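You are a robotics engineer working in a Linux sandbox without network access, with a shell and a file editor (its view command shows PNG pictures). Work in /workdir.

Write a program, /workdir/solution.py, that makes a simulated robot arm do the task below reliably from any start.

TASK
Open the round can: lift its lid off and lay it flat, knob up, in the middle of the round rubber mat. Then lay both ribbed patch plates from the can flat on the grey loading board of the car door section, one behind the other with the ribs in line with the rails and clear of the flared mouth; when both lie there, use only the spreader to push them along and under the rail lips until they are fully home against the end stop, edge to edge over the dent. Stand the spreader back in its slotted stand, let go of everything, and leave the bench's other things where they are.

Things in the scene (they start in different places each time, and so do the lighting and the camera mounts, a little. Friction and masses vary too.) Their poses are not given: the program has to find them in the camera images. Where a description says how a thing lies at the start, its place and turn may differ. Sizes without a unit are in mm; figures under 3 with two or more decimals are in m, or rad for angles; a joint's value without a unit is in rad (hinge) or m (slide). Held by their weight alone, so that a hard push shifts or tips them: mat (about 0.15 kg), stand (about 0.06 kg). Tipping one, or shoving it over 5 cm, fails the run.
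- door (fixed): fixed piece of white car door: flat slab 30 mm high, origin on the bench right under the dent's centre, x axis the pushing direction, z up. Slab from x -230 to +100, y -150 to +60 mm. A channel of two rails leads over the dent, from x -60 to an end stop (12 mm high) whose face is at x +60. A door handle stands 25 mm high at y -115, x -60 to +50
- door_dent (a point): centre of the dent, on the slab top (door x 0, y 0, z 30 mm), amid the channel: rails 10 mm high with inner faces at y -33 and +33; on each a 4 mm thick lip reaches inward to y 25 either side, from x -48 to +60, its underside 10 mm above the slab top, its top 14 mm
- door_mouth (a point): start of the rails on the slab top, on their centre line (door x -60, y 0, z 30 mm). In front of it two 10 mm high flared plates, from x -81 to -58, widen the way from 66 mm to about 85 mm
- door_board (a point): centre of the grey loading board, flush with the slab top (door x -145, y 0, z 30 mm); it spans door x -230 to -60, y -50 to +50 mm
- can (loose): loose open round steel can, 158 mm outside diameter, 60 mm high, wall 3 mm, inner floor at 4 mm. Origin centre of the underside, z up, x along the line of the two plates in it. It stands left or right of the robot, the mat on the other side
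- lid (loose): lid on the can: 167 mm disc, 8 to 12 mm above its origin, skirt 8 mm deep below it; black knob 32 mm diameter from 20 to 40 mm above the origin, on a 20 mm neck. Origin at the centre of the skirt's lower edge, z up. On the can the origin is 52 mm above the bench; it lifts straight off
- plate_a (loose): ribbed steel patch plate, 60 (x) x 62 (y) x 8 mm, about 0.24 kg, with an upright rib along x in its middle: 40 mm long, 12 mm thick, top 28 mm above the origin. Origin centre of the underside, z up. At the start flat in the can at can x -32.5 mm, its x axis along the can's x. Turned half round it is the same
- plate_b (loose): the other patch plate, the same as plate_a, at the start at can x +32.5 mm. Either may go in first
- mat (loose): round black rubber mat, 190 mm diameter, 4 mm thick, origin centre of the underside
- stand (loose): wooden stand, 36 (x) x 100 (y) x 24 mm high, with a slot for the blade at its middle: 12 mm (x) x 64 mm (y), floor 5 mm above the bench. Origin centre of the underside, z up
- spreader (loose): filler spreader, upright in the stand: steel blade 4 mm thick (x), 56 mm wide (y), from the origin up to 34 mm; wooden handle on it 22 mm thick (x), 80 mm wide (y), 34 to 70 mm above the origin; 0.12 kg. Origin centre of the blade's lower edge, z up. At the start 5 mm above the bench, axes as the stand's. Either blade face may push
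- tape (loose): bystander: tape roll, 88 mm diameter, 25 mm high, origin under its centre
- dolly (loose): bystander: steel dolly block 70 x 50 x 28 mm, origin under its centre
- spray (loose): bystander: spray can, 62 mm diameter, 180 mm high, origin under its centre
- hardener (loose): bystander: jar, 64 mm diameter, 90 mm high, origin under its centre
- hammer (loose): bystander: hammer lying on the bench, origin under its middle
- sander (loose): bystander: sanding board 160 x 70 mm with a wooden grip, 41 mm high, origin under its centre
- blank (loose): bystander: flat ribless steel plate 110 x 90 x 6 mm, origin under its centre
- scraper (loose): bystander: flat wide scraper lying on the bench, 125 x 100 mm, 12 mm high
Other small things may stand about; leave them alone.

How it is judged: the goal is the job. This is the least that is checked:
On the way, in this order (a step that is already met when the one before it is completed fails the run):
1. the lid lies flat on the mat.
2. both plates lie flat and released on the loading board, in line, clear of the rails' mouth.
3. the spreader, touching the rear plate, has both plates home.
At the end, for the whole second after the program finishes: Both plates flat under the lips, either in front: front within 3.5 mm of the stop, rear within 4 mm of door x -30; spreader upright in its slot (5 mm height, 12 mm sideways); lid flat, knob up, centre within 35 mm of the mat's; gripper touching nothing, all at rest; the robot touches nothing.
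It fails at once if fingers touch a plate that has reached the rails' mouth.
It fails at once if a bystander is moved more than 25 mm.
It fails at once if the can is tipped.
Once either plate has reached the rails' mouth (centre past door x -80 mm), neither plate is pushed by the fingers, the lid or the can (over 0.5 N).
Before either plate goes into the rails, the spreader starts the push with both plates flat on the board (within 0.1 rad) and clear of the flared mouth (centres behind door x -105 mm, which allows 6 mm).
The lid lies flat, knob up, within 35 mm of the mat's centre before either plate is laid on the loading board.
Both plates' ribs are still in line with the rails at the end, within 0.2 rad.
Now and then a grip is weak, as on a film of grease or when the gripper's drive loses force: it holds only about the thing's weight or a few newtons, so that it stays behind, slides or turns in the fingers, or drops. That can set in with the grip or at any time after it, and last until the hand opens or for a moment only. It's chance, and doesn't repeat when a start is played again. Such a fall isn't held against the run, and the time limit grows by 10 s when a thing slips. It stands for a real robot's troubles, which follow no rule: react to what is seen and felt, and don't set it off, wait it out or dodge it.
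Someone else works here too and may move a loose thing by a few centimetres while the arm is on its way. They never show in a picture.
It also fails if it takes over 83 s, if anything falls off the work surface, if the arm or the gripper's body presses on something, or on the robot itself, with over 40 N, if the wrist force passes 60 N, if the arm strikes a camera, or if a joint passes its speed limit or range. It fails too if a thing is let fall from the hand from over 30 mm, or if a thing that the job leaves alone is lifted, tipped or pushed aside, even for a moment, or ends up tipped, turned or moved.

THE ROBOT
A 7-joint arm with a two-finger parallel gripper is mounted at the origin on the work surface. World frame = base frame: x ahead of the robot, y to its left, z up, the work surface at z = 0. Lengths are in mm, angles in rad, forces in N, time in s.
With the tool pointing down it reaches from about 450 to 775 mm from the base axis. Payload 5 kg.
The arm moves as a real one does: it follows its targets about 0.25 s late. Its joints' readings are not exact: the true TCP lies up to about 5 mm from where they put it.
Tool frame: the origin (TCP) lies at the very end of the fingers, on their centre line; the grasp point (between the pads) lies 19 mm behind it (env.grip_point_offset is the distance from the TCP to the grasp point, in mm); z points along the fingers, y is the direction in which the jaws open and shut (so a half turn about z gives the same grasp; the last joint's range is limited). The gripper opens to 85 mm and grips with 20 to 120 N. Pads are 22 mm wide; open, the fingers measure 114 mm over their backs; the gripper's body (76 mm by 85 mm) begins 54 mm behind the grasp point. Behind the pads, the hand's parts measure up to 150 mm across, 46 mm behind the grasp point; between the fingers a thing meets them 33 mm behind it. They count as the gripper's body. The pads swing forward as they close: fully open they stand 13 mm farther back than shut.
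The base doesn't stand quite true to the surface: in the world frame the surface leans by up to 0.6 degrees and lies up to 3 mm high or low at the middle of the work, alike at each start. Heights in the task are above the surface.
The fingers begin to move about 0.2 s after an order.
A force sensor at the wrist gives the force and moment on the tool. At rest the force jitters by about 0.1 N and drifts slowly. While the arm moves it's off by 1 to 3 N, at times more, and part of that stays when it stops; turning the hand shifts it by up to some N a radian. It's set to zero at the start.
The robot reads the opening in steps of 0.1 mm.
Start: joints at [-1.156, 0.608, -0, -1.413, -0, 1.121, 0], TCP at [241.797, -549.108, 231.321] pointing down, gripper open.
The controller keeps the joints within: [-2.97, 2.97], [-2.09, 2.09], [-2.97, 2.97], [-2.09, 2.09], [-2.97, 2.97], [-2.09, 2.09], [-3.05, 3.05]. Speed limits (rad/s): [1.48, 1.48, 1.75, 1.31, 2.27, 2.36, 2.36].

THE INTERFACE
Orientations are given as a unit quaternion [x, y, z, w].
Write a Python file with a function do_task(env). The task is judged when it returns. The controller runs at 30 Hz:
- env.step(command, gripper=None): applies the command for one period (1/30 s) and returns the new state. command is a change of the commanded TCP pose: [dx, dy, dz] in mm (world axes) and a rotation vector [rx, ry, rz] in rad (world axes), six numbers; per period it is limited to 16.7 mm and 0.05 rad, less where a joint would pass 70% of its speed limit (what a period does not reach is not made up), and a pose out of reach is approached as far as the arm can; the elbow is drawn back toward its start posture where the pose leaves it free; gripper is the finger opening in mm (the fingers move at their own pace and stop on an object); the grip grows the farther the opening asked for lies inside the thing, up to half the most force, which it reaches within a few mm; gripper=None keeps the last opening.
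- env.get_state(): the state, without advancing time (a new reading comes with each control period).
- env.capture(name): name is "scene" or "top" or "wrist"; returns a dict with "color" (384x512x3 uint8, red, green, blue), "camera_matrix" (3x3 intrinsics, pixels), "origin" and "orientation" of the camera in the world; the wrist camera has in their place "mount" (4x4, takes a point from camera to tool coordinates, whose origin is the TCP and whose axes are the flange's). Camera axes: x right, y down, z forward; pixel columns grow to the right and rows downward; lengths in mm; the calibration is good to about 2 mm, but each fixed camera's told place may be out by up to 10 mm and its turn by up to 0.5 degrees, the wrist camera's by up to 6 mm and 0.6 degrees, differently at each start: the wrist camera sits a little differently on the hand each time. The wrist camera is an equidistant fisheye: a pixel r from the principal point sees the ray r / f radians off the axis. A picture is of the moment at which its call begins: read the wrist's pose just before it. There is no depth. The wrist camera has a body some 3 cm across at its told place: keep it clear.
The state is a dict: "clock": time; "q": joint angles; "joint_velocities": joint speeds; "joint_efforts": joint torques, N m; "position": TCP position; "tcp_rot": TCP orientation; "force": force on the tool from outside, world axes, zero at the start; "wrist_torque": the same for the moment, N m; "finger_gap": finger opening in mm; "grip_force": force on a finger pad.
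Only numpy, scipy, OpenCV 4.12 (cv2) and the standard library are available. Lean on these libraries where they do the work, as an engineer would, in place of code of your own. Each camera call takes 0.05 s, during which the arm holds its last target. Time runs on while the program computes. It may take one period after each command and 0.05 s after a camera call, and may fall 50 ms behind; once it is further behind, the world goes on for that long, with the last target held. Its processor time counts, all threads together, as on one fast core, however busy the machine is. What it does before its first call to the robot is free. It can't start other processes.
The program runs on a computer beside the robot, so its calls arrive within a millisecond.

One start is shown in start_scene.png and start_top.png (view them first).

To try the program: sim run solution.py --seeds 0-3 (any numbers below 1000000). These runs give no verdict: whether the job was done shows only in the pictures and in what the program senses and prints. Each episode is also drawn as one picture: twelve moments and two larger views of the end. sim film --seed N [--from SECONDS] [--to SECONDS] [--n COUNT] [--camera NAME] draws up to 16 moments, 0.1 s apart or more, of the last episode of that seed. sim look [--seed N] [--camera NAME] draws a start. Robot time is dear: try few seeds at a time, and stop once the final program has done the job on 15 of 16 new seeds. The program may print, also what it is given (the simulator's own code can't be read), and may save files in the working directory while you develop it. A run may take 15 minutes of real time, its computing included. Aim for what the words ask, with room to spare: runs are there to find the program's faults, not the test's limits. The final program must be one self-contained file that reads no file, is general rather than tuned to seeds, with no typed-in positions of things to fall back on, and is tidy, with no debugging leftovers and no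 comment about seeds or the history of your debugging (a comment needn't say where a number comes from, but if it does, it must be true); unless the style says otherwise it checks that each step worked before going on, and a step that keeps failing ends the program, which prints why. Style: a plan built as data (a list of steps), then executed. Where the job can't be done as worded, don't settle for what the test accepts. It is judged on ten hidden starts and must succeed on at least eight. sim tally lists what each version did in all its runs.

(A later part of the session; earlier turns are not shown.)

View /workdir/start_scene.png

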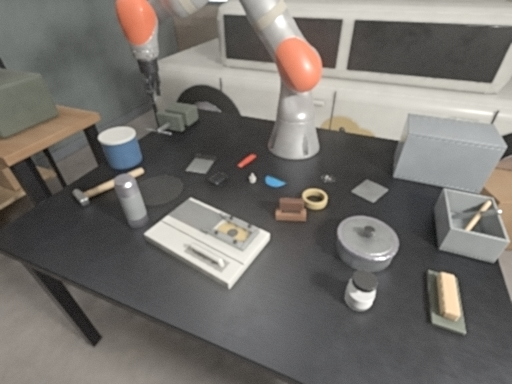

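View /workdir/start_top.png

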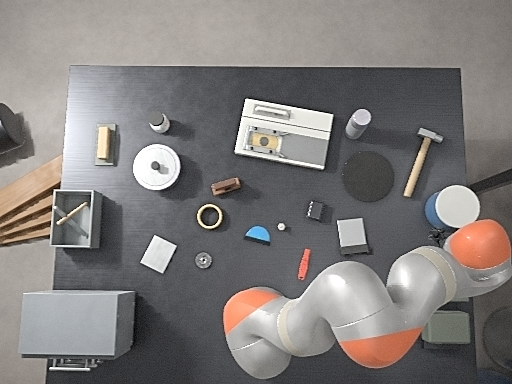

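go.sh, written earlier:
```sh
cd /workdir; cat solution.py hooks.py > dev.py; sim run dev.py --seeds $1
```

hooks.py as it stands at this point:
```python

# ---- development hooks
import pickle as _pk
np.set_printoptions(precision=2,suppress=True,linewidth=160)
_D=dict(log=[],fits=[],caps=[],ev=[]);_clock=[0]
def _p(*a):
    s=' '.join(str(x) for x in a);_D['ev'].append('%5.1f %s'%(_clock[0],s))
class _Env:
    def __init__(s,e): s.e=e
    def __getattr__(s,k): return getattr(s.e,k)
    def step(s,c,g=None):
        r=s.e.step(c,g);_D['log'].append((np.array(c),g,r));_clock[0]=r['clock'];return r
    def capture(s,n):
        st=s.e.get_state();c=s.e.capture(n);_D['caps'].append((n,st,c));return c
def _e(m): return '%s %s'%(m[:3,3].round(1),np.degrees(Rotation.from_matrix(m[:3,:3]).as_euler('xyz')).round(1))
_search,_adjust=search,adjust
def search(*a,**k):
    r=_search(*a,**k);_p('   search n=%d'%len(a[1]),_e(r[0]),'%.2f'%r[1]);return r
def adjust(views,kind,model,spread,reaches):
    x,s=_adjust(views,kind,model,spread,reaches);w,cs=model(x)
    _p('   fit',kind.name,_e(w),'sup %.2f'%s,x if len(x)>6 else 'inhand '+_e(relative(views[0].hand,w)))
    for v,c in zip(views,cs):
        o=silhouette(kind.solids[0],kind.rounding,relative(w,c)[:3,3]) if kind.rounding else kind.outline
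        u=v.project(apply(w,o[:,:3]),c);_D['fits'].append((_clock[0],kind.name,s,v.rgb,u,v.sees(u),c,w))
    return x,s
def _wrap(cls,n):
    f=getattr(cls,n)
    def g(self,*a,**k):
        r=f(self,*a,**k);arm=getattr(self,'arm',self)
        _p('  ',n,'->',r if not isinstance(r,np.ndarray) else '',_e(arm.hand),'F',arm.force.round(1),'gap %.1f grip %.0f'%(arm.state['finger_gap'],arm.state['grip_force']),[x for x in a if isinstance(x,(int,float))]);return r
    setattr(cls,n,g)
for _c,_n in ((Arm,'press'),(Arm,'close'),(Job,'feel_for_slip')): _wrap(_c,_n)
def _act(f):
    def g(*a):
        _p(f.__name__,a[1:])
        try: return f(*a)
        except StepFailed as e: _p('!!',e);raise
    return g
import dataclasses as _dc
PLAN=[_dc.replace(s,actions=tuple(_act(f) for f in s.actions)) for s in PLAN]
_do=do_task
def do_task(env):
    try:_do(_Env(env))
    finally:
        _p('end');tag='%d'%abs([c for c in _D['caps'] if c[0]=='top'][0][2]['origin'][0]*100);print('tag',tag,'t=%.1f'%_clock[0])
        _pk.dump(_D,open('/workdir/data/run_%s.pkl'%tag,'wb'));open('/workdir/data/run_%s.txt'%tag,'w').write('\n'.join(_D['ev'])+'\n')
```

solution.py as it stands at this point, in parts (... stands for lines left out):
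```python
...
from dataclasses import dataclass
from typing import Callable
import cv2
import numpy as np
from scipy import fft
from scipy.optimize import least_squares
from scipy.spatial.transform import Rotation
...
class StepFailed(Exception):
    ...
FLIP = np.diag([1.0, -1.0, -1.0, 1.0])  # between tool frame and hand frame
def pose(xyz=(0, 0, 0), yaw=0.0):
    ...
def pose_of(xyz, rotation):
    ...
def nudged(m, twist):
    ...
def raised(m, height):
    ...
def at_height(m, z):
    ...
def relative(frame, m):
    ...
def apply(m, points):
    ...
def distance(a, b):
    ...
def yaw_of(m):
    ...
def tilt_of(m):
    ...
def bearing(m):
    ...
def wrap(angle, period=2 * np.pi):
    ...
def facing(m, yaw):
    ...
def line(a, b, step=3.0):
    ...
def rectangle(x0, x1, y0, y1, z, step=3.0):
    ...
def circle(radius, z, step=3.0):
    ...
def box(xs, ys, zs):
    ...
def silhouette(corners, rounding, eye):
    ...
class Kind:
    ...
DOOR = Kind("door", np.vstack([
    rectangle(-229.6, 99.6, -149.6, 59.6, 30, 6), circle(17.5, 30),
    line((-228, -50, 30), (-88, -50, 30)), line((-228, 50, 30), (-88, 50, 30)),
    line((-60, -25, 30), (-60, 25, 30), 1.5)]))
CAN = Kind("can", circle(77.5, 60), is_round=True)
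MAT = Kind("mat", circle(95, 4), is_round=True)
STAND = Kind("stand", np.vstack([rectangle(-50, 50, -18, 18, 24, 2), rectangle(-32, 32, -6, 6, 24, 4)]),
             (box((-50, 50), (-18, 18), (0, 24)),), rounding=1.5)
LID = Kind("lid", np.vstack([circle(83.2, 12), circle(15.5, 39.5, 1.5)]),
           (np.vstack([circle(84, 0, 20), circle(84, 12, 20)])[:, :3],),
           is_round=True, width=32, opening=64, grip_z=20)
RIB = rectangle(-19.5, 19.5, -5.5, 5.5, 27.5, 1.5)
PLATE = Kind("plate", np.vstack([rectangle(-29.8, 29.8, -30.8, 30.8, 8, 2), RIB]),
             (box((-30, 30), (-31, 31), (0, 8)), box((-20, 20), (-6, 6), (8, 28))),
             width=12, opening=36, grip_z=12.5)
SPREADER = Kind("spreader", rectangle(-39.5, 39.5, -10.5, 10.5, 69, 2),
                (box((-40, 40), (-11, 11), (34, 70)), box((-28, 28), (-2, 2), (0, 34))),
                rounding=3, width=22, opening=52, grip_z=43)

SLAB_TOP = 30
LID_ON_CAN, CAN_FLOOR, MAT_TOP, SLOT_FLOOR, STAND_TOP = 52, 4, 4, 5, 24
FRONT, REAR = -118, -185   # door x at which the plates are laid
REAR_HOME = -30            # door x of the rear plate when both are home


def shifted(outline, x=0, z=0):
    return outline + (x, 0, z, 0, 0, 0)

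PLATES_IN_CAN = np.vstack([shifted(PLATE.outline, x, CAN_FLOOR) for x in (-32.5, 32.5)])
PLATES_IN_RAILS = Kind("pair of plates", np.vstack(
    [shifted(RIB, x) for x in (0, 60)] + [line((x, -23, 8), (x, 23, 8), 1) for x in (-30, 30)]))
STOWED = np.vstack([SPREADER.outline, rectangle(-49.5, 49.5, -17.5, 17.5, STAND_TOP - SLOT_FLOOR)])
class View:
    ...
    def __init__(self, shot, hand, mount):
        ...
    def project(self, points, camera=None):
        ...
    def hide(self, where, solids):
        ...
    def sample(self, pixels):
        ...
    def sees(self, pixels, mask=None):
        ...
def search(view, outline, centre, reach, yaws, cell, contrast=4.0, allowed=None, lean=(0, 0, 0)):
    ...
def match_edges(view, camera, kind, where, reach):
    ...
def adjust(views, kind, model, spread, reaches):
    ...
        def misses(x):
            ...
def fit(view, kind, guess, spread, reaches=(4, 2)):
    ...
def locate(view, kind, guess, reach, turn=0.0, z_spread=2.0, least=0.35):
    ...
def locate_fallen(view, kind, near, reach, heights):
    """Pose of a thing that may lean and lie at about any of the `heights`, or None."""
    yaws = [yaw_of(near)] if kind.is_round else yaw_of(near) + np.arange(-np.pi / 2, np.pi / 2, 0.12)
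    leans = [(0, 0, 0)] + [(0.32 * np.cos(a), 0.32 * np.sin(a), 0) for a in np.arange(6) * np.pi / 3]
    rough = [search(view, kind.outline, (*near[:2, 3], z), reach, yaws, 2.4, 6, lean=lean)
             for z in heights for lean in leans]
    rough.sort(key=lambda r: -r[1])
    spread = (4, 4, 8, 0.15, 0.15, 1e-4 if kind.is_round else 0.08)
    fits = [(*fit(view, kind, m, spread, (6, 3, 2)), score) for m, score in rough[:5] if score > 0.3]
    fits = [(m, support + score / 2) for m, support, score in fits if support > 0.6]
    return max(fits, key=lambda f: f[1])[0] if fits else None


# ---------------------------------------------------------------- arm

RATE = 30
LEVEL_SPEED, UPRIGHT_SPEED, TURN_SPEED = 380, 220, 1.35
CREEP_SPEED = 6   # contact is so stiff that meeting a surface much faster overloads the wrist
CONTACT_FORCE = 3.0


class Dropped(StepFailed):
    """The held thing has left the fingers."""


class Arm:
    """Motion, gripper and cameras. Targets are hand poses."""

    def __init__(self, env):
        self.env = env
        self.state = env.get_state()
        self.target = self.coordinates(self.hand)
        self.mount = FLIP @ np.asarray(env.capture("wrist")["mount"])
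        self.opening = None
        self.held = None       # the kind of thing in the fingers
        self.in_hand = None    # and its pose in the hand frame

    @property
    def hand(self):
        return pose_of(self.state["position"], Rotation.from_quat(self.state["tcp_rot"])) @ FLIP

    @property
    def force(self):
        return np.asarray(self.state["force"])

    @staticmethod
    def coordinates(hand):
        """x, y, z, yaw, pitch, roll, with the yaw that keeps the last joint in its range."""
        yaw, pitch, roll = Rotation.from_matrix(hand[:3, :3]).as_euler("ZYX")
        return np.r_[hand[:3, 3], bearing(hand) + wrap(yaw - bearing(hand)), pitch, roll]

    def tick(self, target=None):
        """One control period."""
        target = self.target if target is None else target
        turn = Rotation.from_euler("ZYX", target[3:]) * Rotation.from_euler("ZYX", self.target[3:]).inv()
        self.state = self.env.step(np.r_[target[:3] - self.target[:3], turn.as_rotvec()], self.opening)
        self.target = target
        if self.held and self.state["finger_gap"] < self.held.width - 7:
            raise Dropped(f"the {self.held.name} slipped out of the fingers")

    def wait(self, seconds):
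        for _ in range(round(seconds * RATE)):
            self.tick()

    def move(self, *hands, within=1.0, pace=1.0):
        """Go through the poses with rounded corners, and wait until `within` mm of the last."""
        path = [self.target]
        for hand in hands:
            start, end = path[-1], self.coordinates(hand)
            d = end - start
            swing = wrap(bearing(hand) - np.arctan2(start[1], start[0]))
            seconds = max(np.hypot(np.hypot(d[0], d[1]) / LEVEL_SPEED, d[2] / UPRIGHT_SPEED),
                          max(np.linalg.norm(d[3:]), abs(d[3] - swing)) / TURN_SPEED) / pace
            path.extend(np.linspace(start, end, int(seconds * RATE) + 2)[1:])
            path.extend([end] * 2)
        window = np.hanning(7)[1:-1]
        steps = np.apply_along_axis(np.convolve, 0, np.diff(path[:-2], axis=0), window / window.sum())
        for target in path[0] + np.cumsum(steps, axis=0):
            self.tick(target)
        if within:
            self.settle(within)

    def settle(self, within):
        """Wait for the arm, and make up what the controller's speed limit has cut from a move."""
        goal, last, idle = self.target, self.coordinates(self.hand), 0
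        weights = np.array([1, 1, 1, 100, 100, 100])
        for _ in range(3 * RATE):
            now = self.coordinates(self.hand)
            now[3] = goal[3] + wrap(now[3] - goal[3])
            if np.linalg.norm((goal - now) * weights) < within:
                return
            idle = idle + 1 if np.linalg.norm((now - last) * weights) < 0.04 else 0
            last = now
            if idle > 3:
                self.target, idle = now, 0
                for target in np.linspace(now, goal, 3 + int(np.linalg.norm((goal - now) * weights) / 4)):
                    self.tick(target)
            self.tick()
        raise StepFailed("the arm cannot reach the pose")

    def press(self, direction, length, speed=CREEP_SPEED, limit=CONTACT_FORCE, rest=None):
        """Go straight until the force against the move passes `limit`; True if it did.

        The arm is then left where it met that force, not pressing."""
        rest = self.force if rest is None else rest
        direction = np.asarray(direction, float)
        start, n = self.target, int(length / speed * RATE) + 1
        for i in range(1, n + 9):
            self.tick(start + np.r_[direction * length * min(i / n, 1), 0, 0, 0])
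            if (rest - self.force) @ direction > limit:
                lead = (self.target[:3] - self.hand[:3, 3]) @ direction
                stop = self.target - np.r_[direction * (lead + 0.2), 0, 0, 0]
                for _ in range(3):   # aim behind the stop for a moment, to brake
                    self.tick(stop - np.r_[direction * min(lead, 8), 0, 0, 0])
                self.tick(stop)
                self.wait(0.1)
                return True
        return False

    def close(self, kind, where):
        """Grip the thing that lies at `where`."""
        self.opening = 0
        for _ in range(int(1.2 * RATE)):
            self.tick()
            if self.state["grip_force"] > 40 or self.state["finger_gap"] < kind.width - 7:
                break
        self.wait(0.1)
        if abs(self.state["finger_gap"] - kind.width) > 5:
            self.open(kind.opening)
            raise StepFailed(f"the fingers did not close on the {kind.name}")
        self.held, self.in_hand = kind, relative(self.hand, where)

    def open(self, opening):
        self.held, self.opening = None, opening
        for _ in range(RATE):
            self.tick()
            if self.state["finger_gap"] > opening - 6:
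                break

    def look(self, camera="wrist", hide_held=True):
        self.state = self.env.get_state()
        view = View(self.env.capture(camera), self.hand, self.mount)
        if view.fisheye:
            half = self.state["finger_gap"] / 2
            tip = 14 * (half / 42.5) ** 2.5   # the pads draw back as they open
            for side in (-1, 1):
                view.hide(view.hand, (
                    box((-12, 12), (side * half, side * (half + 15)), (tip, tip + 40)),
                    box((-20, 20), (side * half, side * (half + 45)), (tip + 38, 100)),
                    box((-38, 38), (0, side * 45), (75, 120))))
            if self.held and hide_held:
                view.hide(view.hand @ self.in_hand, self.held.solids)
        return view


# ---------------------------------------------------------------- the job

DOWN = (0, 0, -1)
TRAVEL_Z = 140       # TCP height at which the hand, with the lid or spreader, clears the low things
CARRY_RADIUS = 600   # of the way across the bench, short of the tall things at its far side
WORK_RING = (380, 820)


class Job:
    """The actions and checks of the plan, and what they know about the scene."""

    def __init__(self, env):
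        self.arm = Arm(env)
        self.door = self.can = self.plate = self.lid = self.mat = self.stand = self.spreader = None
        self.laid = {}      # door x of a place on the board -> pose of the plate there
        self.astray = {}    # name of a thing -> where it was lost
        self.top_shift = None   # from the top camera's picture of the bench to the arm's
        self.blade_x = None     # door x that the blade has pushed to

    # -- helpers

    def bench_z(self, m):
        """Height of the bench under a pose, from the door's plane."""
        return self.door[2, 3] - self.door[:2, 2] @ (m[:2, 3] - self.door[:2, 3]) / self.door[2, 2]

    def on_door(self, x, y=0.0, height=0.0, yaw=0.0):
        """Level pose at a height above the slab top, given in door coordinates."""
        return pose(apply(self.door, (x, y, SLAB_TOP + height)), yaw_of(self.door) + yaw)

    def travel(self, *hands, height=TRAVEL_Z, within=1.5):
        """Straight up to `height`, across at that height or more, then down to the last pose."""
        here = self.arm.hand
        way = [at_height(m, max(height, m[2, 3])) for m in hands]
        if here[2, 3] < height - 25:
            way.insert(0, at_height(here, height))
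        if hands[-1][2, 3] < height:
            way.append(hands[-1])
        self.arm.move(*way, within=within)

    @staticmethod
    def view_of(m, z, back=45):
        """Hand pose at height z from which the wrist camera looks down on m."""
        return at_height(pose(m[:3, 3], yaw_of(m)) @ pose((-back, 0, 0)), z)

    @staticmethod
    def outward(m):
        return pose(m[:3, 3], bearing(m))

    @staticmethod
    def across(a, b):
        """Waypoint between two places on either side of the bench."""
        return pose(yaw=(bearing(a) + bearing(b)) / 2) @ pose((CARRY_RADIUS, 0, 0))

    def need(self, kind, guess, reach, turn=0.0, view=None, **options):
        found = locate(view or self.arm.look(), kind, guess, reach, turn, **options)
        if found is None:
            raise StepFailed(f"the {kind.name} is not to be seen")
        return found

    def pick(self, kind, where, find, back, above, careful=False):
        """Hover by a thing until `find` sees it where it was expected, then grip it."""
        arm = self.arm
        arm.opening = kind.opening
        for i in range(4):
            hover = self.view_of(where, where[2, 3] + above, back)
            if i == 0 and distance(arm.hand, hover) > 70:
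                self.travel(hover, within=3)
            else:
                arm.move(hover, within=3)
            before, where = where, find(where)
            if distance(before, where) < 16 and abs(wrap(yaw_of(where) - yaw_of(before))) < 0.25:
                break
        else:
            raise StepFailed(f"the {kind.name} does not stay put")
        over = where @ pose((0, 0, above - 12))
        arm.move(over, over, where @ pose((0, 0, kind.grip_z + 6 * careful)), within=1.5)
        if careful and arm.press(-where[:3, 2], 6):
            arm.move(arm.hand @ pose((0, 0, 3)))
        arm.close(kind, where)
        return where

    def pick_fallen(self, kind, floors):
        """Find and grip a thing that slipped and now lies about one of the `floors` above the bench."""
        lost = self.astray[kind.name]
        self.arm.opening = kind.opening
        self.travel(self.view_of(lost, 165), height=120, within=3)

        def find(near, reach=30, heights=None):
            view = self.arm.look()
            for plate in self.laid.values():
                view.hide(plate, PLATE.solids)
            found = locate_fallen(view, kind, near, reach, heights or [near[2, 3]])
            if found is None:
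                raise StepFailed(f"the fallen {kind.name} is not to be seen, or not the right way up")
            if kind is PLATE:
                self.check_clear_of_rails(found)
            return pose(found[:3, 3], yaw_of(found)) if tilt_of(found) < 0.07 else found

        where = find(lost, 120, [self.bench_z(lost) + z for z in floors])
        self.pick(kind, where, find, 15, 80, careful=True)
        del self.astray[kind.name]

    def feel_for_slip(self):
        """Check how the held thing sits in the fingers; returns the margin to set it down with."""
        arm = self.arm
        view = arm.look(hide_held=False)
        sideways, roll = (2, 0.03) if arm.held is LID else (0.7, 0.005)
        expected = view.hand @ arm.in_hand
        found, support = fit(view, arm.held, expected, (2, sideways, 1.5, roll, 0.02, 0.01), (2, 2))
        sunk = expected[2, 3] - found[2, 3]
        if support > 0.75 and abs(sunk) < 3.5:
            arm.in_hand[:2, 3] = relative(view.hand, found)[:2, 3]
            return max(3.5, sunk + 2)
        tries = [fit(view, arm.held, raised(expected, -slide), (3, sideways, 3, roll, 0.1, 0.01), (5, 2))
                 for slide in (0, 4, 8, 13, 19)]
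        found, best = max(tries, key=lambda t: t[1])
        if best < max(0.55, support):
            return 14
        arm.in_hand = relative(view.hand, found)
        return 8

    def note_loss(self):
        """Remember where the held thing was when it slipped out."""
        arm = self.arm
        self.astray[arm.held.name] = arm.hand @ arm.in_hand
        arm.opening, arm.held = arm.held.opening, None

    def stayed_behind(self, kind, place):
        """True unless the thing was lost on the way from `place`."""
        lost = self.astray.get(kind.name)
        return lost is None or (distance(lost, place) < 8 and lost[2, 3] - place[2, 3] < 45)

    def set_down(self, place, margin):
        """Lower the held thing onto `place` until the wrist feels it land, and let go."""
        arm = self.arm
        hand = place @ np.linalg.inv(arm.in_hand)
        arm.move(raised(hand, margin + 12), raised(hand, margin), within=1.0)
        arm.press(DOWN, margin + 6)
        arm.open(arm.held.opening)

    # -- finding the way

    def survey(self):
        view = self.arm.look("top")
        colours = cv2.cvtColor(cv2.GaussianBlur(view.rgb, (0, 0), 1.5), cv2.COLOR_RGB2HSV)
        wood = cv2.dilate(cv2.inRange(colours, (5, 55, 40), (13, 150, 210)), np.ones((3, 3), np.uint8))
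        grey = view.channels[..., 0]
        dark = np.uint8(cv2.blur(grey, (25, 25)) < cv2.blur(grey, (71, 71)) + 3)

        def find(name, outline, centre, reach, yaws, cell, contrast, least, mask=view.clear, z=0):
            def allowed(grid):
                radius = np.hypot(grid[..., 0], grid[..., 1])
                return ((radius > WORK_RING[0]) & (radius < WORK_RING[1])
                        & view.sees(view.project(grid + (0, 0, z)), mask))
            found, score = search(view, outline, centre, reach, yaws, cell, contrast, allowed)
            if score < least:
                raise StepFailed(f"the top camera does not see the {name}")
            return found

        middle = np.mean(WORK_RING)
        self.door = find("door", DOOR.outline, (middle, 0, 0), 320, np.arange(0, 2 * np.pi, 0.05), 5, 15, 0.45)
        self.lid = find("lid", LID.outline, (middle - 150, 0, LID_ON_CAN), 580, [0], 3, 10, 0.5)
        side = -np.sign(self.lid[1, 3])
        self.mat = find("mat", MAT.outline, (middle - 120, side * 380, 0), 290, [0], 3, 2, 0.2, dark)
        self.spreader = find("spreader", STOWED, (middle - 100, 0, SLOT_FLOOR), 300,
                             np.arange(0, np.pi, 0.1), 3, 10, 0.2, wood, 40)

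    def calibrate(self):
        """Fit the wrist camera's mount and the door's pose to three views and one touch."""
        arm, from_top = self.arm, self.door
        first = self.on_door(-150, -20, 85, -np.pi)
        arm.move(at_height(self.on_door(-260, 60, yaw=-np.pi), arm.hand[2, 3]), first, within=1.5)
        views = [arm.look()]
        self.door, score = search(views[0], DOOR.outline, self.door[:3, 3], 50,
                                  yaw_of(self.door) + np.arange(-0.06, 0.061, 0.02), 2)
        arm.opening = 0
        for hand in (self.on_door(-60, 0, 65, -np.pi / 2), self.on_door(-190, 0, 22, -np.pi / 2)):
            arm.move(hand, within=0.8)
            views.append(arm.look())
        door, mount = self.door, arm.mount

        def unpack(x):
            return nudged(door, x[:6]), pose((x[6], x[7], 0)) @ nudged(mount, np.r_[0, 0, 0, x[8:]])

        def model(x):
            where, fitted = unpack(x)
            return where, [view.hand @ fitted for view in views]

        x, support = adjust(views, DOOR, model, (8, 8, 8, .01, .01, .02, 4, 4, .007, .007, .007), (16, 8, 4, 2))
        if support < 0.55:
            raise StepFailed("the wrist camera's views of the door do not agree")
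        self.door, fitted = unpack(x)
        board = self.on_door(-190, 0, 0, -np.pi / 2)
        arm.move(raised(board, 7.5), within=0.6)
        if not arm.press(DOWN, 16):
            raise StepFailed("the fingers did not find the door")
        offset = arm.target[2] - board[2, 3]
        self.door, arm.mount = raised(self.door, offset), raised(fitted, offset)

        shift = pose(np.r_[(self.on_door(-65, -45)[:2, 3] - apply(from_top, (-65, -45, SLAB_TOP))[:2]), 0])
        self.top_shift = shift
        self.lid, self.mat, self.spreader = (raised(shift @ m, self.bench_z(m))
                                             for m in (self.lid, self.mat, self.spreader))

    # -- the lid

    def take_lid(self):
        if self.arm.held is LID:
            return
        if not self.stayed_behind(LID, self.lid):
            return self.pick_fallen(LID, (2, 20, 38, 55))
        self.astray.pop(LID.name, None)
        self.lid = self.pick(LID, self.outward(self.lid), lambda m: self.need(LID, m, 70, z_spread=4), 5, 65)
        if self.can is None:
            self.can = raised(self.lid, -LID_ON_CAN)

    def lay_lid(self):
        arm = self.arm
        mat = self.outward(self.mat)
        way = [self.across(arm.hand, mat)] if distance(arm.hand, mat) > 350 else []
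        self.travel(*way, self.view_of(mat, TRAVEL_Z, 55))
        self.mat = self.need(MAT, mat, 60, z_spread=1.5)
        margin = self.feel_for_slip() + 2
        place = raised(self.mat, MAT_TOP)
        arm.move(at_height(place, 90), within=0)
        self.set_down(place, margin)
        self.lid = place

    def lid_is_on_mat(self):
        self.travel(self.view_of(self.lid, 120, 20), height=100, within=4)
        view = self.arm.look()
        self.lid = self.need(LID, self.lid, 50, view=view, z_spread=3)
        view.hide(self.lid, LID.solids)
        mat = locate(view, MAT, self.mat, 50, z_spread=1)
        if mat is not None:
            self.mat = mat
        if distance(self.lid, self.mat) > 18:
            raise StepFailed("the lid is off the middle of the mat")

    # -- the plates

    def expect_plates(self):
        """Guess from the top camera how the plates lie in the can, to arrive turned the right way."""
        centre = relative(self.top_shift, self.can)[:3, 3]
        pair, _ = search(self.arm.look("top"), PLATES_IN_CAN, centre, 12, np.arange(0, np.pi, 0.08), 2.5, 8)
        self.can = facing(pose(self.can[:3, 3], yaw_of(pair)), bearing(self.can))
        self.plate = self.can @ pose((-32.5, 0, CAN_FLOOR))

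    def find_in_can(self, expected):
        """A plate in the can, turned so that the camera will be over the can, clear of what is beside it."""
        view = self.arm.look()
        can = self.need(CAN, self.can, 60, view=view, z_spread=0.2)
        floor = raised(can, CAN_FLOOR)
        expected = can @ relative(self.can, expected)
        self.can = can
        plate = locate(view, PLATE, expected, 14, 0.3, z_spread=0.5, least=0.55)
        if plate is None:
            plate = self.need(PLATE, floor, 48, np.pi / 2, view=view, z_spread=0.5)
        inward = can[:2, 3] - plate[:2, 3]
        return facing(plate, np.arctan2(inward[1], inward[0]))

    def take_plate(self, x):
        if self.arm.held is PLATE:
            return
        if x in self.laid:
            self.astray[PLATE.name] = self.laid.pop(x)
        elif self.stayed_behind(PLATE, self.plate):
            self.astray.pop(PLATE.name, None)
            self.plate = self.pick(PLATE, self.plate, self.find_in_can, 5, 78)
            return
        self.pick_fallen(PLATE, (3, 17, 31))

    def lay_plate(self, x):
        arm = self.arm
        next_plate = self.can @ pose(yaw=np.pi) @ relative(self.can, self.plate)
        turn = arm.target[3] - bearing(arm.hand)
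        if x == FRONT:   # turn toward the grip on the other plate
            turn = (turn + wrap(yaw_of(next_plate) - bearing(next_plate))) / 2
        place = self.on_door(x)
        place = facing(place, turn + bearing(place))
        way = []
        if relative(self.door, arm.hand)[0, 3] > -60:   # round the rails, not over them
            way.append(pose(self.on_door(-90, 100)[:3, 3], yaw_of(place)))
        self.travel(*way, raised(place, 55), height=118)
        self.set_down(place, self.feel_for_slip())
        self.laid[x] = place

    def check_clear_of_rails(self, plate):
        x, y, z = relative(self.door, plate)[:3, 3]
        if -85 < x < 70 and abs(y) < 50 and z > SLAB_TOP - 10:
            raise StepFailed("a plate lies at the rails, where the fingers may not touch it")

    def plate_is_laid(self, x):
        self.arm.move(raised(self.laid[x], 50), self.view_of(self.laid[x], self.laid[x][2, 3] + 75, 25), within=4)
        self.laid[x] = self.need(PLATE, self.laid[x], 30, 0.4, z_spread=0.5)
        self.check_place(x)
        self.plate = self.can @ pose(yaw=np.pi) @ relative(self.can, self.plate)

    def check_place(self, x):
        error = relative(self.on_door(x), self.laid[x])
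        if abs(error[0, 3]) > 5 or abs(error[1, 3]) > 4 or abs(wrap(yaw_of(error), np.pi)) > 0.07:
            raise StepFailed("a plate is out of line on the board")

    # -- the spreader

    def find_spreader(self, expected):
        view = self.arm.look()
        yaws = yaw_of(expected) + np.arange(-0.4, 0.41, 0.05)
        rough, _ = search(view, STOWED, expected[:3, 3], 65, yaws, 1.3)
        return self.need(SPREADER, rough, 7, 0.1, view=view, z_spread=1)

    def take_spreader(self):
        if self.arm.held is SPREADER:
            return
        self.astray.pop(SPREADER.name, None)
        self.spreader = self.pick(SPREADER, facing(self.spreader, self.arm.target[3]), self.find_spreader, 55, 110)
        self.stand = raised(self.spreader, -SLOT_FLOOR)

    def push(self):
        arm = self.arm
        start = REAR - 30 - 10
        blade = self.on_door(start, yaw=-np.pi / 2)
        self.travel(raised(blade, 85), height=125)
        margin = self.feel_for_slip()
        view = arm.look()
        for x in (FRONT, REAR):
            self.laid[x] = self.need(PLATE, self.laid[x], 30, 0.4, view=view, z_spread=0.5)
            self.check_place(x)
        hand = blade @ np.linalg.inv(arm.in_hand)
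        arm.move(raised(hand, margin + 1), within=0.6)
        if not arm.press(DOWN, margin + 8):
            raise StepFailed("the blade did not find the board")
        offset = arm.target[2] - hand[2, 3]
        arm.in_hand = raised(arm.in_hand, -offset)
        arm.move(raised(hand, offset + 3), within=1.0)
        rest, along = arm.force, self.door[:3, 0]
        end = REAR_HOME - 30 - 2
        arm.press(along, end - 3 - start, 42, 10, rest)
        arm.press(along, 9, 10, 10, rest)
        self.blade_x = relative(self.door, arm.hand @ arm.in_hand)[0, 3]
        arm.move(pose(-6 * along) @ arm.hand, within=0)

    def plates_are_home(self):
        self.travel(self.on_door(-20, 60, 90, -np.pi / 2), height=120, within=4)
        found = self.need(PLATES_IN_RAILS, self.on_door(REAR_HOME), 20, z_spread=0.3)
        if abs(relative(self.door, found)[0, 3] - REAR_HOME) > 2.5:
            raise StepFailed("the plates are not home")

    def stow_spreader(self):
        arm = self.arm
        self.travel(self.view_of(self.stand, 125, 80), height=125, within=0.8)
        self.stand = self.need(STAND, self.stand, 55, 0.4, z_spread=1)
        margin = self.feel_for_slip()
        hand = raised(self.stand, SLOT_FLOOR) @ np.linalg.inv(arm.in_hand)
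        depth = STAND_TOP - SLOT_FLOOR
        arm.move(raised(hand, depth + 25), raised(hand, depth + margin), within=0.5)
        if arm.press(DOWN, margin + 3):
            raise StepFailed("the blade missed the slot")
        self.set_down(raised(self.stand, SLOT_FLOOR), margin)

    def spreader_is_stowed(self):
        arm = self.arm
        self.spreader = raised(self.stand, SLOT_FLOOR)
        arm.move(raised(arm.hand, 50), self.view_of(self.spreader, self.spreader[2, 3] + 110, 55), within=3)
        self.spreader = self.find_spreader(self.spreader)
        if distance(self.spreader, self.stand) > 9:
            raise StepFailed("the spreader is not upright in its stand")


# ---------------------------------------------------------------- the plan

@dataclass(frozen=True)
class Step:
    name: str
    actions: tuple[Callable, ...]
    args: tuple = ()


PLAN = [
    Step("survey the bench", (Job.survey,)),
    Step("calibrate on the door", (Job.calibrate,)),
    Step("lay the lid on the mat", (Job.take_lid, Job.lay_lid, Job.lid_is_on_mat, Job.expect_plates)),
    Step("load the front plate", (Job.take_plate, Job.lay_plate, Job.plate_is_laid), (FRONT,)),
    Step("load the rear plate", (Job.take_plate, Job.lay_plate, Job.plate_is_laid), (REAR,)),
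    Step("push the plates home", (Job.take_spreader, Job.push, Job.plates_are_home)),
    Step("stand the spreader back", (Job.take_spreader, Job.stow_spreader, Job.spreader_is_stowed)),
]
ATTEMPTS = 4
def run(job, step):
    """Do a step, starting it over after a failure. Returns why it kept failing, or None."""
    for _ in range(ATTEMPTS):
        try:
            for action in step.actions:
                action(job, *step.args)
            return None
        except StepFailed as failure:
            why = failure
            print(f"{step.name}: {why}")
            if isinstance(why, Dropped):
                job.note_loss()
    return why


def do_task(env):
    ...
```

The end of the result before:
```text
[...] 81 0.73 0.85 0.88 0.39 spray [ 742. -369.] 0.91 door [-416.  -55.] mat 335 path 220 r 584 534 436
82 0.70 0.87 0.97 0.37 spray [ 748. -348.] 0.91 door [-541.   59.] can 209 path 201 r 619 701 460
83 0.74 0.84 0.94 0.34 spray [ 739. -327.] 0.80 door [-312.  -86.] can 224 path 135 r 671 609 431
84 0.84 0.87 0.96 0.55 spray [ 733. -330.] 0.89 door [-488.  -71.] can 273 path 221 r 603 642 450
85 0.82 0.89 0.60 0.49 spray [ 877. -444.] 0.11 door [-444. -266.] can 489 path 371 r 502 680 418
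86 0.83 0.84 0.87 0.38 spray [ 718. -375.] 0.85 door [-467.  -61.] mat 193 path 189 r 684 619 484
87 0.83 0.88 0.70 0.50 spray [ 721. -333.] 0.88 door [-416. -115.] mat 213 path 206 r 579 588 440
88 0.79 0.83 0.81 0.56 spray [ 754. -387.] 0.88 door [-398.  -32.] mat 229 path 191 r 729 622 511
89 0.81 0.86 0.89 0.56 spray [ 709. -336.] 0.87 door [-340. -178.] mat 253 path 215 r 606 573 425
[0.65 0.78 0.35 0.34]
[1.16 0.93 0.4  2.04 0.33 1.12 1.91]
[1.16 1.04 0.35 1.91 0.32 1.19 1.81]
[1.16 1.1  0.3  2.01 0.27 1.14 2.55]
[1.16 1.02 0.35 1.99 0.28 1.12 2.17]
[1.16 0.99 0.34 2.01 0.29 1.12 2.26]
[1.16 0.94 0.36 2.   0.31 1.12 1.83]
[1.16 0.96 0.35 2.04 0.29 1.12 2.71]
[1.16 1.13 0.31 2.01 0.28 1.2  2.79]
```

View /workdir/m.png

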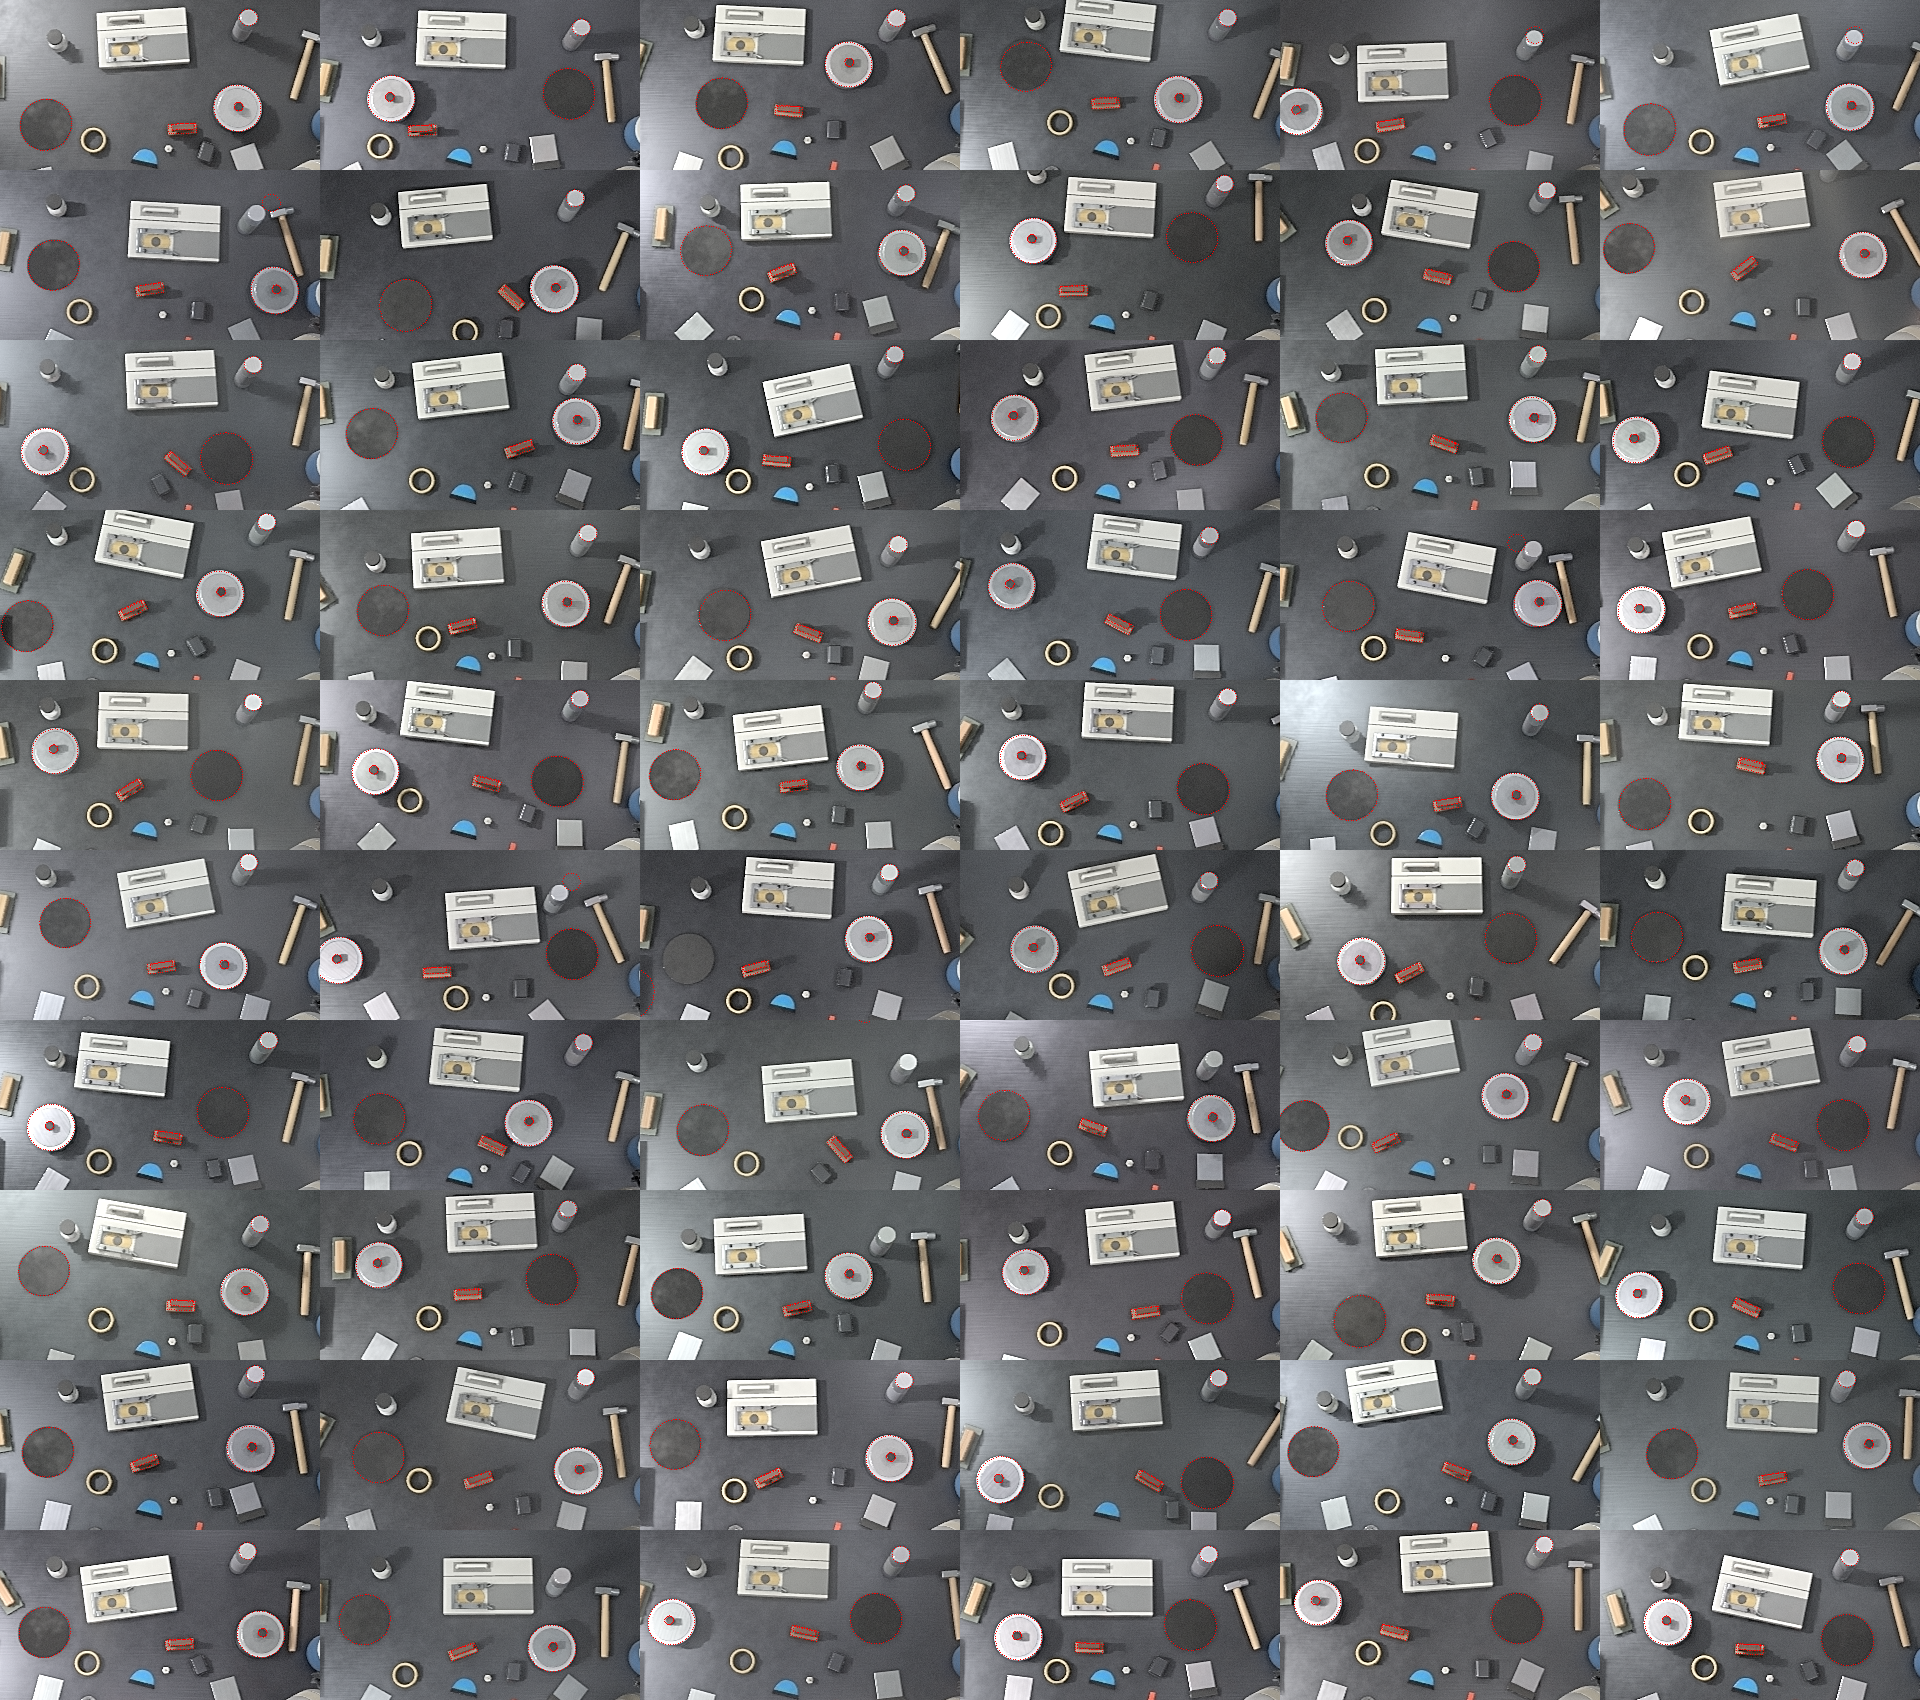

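```bash
cd /workdir; python3 - <<'E'
s=open('solution.py').read()
def rep(a,b,n=1):
    global s
    assert s.count(a)==n,(a,s.count(a))
    s=s.replace(a,b)
def between(a,b,new):
    global s
    i=s.index(a);j=s.index(b,i);s=s[:i]+new+s[j:]
rep("FRONT, REAR = -118, -185 ","FRONT, REAR = -116, -182 ")
between("class Dropped","class Arm",'''class Slipping(StepFailed):
    """The grip has gone weak while the held thing is still on, or just over, its support."""


class Dropped(StepFailed):
    """The held thing has left the fingers."""


''')
rep("CONTACT_FORCE = 3.0\n","CONTACT_FORCE = 3.0\nFIRM_GRIP = 40\nREACH = (430, 770)\nWRIST_TURN = 2.9  # the most the hand may be turned from pointing away from the base\n")
rep('''        self.in_hand = None    # and its pose in the hand frame
''','''        self.in_hand = None    # and its pose in the hand frame
        self.resting_z = None  # TCP height up to which the held thing could safely be let go
''')
rep('''        if self.held and self.state["finger_gap"] < self.held.width - 7:
            raise Dropped(f"the {self.held.name} slipped out of the fingers")
''','''        if not self.held:
            return
        if self.state["finger_gap"] < self.held.width - 7:
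            raise Dropped(f"the {self.held.name} slipped out of the fingers")
        if self.resting_z is not None and self.state["position"][2] > self.resting_z:
            self.resting_z = None
        if self.resting_z is not None and self.state["grip_force"] < FIRM_GRIP - 5:
            self.resting_z = None
            raise Slipping(f"the grip on the {self.held.name} went weak")
''')
rep('''    def move(self, *hands, within=1.0, pace=1.0):''','''    def steer(self, goal, periods):
        """Take the target to `goal` about as fast as the controller will follow."""
        for _ in range(periods):
            d = goal - self.target
            self.tick(self.target + d * 7 / max(np.linalg.norm(d[:3]), 7))

    def move(self, *hands, within=1.0):''')
rep(" / TURN_SPEED) / pace"," / TURN_SPEED)")
rep('''            path.extend(np.linspace(start, end, int(seconds * RATE) + 2)[1:])
''','''            leg = np.linspace(start, end, int(seconds * RATE) + 2)
            radius = np.hypot(leg[:, 0], leg[:, 1])   # bend the leg round the base if it passes too near
            leg[:, :2] *= np.maximum(min(REACH[0], radius[0], radius[-1]) / radius, 1)[:, None]
            path.extend(leg[1:])
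''')
between("                for _ in range(3):   # aim","                return True",'''                self.steer(stop - np.r_[direction * min(lead, 7), 0, 0, 0], 3)   # brake
                self.steer(stop, 4)
''')
rep('''self.state["grip_force"] > 40 or''','''self.state["grip_force"] > FIRM_GRIP or''')
rep('''        self.held, self.in_hand = kind, relative(self.hand, where)
''','''        self.held, self.in_hand = kind, relative(self.hand, where)
        self.resting_z = self.hand[2, 3] + 2
''')
rep('''CARRY_RADIUS = 600   # of the way across the bench, short of the tall things at its far side
WORK_RING = (380, 820)
''','''WORK_RING = (380, 820)   # the reach, widened by what the top camera may be out
''')
between("    def view_of","    def need",'''    def view_of(m, z, back=45):
        """Hand pose within reach, at height z, from which the wrist camera looks down on m."""
        hand = at_height(pose(m[:3, 3], yaw_of(m)) @ pose((-back, 0, 0)), z)
        radius = np.hypot(*hand[:2, 3])
        hand[:2, 3] *= np.clip(radius, *REACH) / radius
        return hand

    def wrist_allows(self, m):
        """m, or m turned half round if the wrist cannot turn that far."""
        already_turned = np.cos(yaw_of(m) - self.arm.target[3]) > 0.9
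        too_far = abs(wrap(yaw_of(m) - bearing(m))) > WRIST_TURN + 0.08 * already_turned
        return m @ pose(yaw=np.pi) if too_far else m

''')
rep('''            return pose(found[:3, 3], yaw_of(found)) if tilt_of(found) < 0.07 else found''','''            return self.wrist_allows(pose(found[:3, 3], yaw_of(found)) if tilt_of(found) < 0.07 else found)''')
rep("fits = [(m, support + score / 2) for","fits = [(m, support + score / 2 - distance(m, near) / 500) for")
between("    def note_loss","    def set_down",'''    def recover(self, failure):
        """Free the hand after a slip, and remember where a dropped thing was lost."""
        arm, kind = self.arm, self.arm.held
        if isinstance(failure, Dropped):
            self.astray[kind.name] = arm.hand @ arm.in_hand
        if isinstance(failure, (Dropped, Slipping)):
            arm.held, arm.opening = None, kind.opening
            arm.steer(np.r_[arm.hand[:3, 3], arm.target[3:]], 10)

''')
rep('''        dark = np.uint8(cv2.blur(grey, (25, 25)) < cv2.blur(grey, (71, 71)) + 3)
''','''        mean = cv2.blur(grey, (27, 27))
        plain = cv2.blur(grey ** 2, (27, 27)) - mean ** 2 < 12 ** 2
        dark = np.uint8(plain & (mean < cv2.blur(grey, (71, 71)) + 3))
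''')
rep("[0], 3, 2, 0.2, dark)","[0], 3, 2, 0.15, dark)")
between("    def take_lid","    def lid_is_on_mat",'''    def take_lid(self):
        if self.arm.held is LID:
            return
        if LID.name in self.astray:
            return self.pick_fallen(LID, (2, 20, 38, 55))
        lid = pose(self.lid[:3, 3], bearing(self.lid))
        self.lid = self.pick(LID, lid, lambda m: self.need(LID, m, 70, z_spread=4), 5, 65)
        if self.can is None:
            self.can = raised(self.lid, -LID_ON_CAN)

    def lay_lid(self):
        arm = self.arm
        # The camera is turned away from the far side of the bench, where the tall things stand.
        mat = pose(self.mat[:3, 3], bearing(self.mat) + 0.8 * np.sign(self.mat[1, 3]))
        for back in (55, 95):   # the lid hides what is right under it
            self.travel(self.view_of(mat, TRAVEL_Z, back))
            seen = locate(arm.look(), MAT, mat, 60, z_spread=1.5)
            if seen is not None:
                mat = seen
                break
        margin = self.feel_for_slip() + 2
        self.mat, self.lid = mat, raised(mat, MAT_TOP)
        arm.move(at_height(mat, TRAVEL_Z - 30), within=0)
        self.set_down(self.lid, margin)

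''')
rep("yaw_of(pair)), bearing(self.can))","yaw_of(pair)), bearing(self.can) - np.pi / 2)")
between("        plate = locate(view, PLATE, expected","    def check_clear_of_rails",'''        plate = locate(view, PLATE, expected, 14, 0.3, z_spread=0.5, least=0.55)
        if plate is None:
            plate = locate(view, PLATE, floor, 48, np.pi / 2, z_spread=0.5, least=0.5)
        if plate is None:
            self.astray[PLATE.name] = floor
            raise StepFailed("no plate lies flat in the can")
        inward = can[:2, 3] - plate[:2, 3]
        return self.wrist_allows(facing(plate, np.arctan2(inward[1], inward[0])))

    def other_plate(self):
        """The place in the can across from the plate last gripped there, facing the can's middle."""
        centre, last = self.can[:3, 3], self.plate[:3, 3]
        return pose((*(2 * centre - last)[:2], last[2]), np.arctan2(*(last - centre)[1::-1]))

    def take_plate(self, x):
        if self.arm.held is PLATE:
            return
        if x in self.laid:
            self.astray[PLATE.name] = self.laid.pop(x)
        if PLATE.name in self.astray:
            return self.pick_fallen(PLATE, (3, 17, 31))
        self.plate = self.pick(PLATE, self.wrist_allows(self.plate), self.find_in_can, 5, 78)

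    def lay_plate(self, x):
        arm = self.arm
        place = self.on_door(x)   # with the camera over the door, not behind it
        if x == FRONT:            # far enough in for either way round: turn toward the next grip
            turns = [wrap(yaw_of(m) - bearing(m)) for m in (arm.hand, self.other_plate())]
            place = facing(place, np.mean(turns) + bearing(place))
        way = []
        if relative(self.door, arm.hand)[0, 3] > -60:   # round the rails, not over them
            way.append(pose(self.on_door(-90, 100)[:3, 3], yaw_of(place)))
        self.travel(*way, raised(place, 55), height=118)
        self.set_down(place, self.feel_for_slip())
        self.laid[x] = place

''')
between("    def plate_is_laid","    # -- the spreader",'''    def see_plates(self):
        view = self.arm.look()
        for x, plate in self.laid.items():
            seen = locate(view, PLATE, plate, 32, 0.5, z_spread=0.5)
            if seen is None:
                raise StepFailed("a plate does not lie flat where it was laid")
            self.laid[x] = seen

    def in_line(self, x):
        error = relative(self.on_door(x), self.laid[x])
        return abs(error[0, 3]) < 5 and abs(error[1, 3]) < 5 and abs(wrap(yaw_of(error), np.pi)) < 0.08

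    def plate_is_laid(self, x):
        place = self.laid[x]
        self.arm.move(raised(place, 50), self.view_of(place, place[2, 3] + 85, 15 if x == FRONT else -5), within=4)
        self.see_plates()
        if not self.in_line(x):
            raise StepFailed("the plate is out of line on the board")

    def turn_to_other_plate(self, x):
        self.plate = self.other_plate()

    def mend_line(self):
        """Lay a plate again if it has been moved since it was laid."""
        for x in (FRONT, REAR):
            if self.blade_x is None and (x not in self.laid or not self.in_line(x)):
                if self.arm.held is SPREADER:
                    self.stow_spreader()
                self.take_plate(x)
                self.lay_plate(x)
                self.plate_is_laid(x)

''')
between("    def take_spreader","    def plates_are_home",'''    def take_spreader(self):
        if self.arm.held is SPREADER:
            return
        self.spreader = self.pick(SPREADER, facing(self.spreader, self.arm.target[3]), self.find_spreader, 55, 110)
        self.stand = raised(self.spreader, -SLOT_FLOOR)

    def blade_to_board(self, length):
        """Lower the blade onto the board, which tells how far it reaches below the fingers."""
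        arm = self.arm
        felt = arm.press(DOWN, length)
        if not felt and arm.state["grip_force"] > FIRM_GRIP:
            raise StepFailed("the blade did not find the board")
        if arm.state["grip_force"] < FIRM_GRIP:
            blade = arm.hand @ arm.in_hand
            arm.open(SPREADER.width + 10)
            arm.close(SPREADER, blade)
        above = relative(self.door, arm.hand @ arm.in_hand)[2, 3] - SLAB_TOP
        arm.in_hand = raised(arm.in_hand, -above)
        arm.resting_z = None

    def blade_at(self, x, height):
        """Hand pose that puts the blade across the channel's middle line."""
        return self.on_door(x, 0, height, -np.pi / 2) @ np.linalg.inv(self.arm.in_hand)

    def push(self):
        arm, along = self.arm, self.door[:3, 0]
        x = REAR - 38 if self.blade_x is None else self.blade_x - 8
        self.travel(self.on_door(x, 0, 85, -np.pi / 2), height=125)
        margin = self.feel_for_slip() + 1
        if self.blade_x is None:
            self.see_plates()
            if not (self.in_line(FRONT) and self.in_line(REAR)):
                raise StepFailed("the plates are no longer in line")
        arm.move(self.blade_at(x, margin), within=1)
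        self.blade_to_board(margin + 7)
        end = REAR_HOME - 32
        for _ in range(3):
            arm.move(self.blade_at(x, 3), within=1.2)
            arm.resting_z, rest = arm.hand[2, 3] + 5, arm.force
            try:
                arm.press(along, max(end - 3 - x, 0), 42, 10, rest)
                arm.press(along, 9, 10, 10, rest)
                arm.resting_z = None
                weak = False
            except Slipping:
                arm.steer(np.r_[arm.hand[:3, 3], arm.target[3:]], 8)
                weak = True
            self.blade_x = relative(self.door, arm.hand @ arm.in_hand)[0, 3]
            x = self.blade_x - 5
            arm.move(self.blade_at(x, 3), within=0)
            if weak:
                self.blade_to_board(5)
            elif self.blade_x > end - 3:
                return
        raise StepFailed("the plates stick in the rails")

''')
rep('''        hand = raised(self.stand, SLOT_FLOOR) @ np.linalg.inv(arm.in_hand)
        depth = STAND_TOP - SLOT_FLOOR
        arm.move(raised(hand, depth + 25), raised(hand, depth + margin), within=0.5)
        if arm.press(DOWN, margin + 3):
            raise StepFailed("the blade missed the slot")
        self.set_down(raised(self.stand, SLOT_FLOOR), margin)
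''','''        depth = STAND_TOP - SLOT_FLOOR
        arm.move(raised(self.stand, SLOT_FLOOR + depth + 25) @ np.linalg.inv(arm.in_hand), within=0)
        for along_slot in (0, 4, -4):
            self.spreader = self.stand @ pose((along_slot, 0, SLOT_FLOOR))
            arm.move(raised(self.spreader, depth + margin) @ np.linalg.inv(arm.in_hand), within=0.7)
            if not arm.press(DOWN, 2 * margin):
                return self.set_down(self.spreader, margin)
        raise StepFailed("the blade does not go into the slot")
''')
rep("        self.spreader = raised(self.stand, SLOT_FLOOR)\n        arm.move(raised(arm.hand, 50)","        arm.move(raised(arm.hand, 50)")
rep("        arm.move(raised(hand, margin + 12), raised(hand, margin), within=1.0)","        arm.move(at_height(hand, min(hand[2, 3] + margin + 20, arm.target[2])), raised(hand, margin), within=1.0)")
rep("(Job.take_plate, Job.lay_plate, Job.plate_is_laid), (FRONT,)","(Job.take_plate, Job.lay_plate, Job.plate_is_laid, Job.turn_to_other_plate), (FRONT,)")
rep("(Job.take_spreader, Job.push,","(Job.mend_line, Job.take_spreader, Job.push,")
rep('''            if isinstance(why, Dropped):
                job.note_loss()
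''','''            job.recover(failure)
''')
open('solution.py','w').write(s)

h=open('hooks.py').read()
h=h.replace('''        r=s.e.step(c,g);''','''        if g==0 and s.last!=0 and _clock[0]>8: s.n+=1;s.t0=_clock[0]
        s.last=g
        for n,dt,gap,dur in INJECT:
            if s.n==n and g==0 and dt<_clock[0]-s.t0<dt+dur: g=gap
        r=s.e.step(c,g);''').replace("s.e=e\n","s.e=e;s.n=0;s.last=None\n")
open('hooks.py','w').write(h)
open('go.sh','w').write('cd /workdir; (cat solution.py hooks.py; echo "INJECT=[$2]") > dev.py; sim run dev.py --seeds $1\n')
E
python3 t4.py | grep -E "^(62|14|17|\[0)"; rm data/run_*
sh go.sh 62 "(1,1.7,50,.4)"; sh go.sh 43 "(2,1.4,28,.4),(5,7.0,21.6,99)"; sh go.sh 52 "(3,0.75,28,.4)"
```

```text
14 0.71 0.84 0.42 0.52 spray [ 757. -315.] 0.90 door [-497.   17.] mat 186 path 181 r 650 635 454
17 0.70 0.83 0.38 0.56 spray [ 733. -360.] 0.89 door [-490.  -83.] mat 252 path 223 r 590 586 470
62 0.75 0.92 0.30 0.55 spray [ 727. -336.] 0.90 door [-413.  -61.] can 214 path 192 r 589 689 452
[0.65 0.78 0.3  0.34]
seed 62: ran (17.29 s, 0.78 s of it while the program computed)
  peaks (forces smoothed over 0.04 s; joint_speed as a share of its limit): {'wrist_N': 16.56, 'joint_speed': 0.49}; upsets: ['mat was moved 25 mm at 13.8 s']
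  printed:
    lay the lid on the mat: the lid slipped out of the fingers
    lay the lid on the mat: the fallen lid is not to be seen, or not the right way up
    lay the lid on the mat: the fallen lid is not to be seen, or not the right way up
    lay the lid on the mat: the fallen lid is not to be seen, or not the right way up
    gave up trying to lay the lid on the mat: the fallen lid is not to be seen, or not the right way up
    tag 18906 t=15.7
seed 62 drawn, picture: /workdir/pics/film_14_62.png
1 run
seed 43: ran (51.35 s, 1.33 s of it while the program computed)
  peaks (forces smoothed over 0.04 s; joint_speed as a share of its limit): {'wrist_N': 17.52, 'joint_speed': 0.66}
  printed:
    load the front plate: the plate slipped out of the fingers
    load the front plate: the fingers did not close on the plate
    load the front plate: the fingers did not close on the plate
    load the front plate: the fingers did not close on the plate
    gave up trying to load the front plate: the fingers did not close on the plate
    tag 19643 t=50.0
seed 43 drawn, picture: /workdir/pics/film_15_43.png
1 run
seed 52: ran (69.95 s, 0.67 s of it while the program computed)
  peaks (forces smoothed over 0.04 s; joint_speed as a share of its limit): {'wrist_N': 31.04, 'joint_speed': 0.67}
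  printed:
    load the rear plate: the plate slipped out of the fingers
    job done
    tag 20594 t=68.5
seed 52 drawn, picture: /workdir/pics/film_16_52.png
1 run
```

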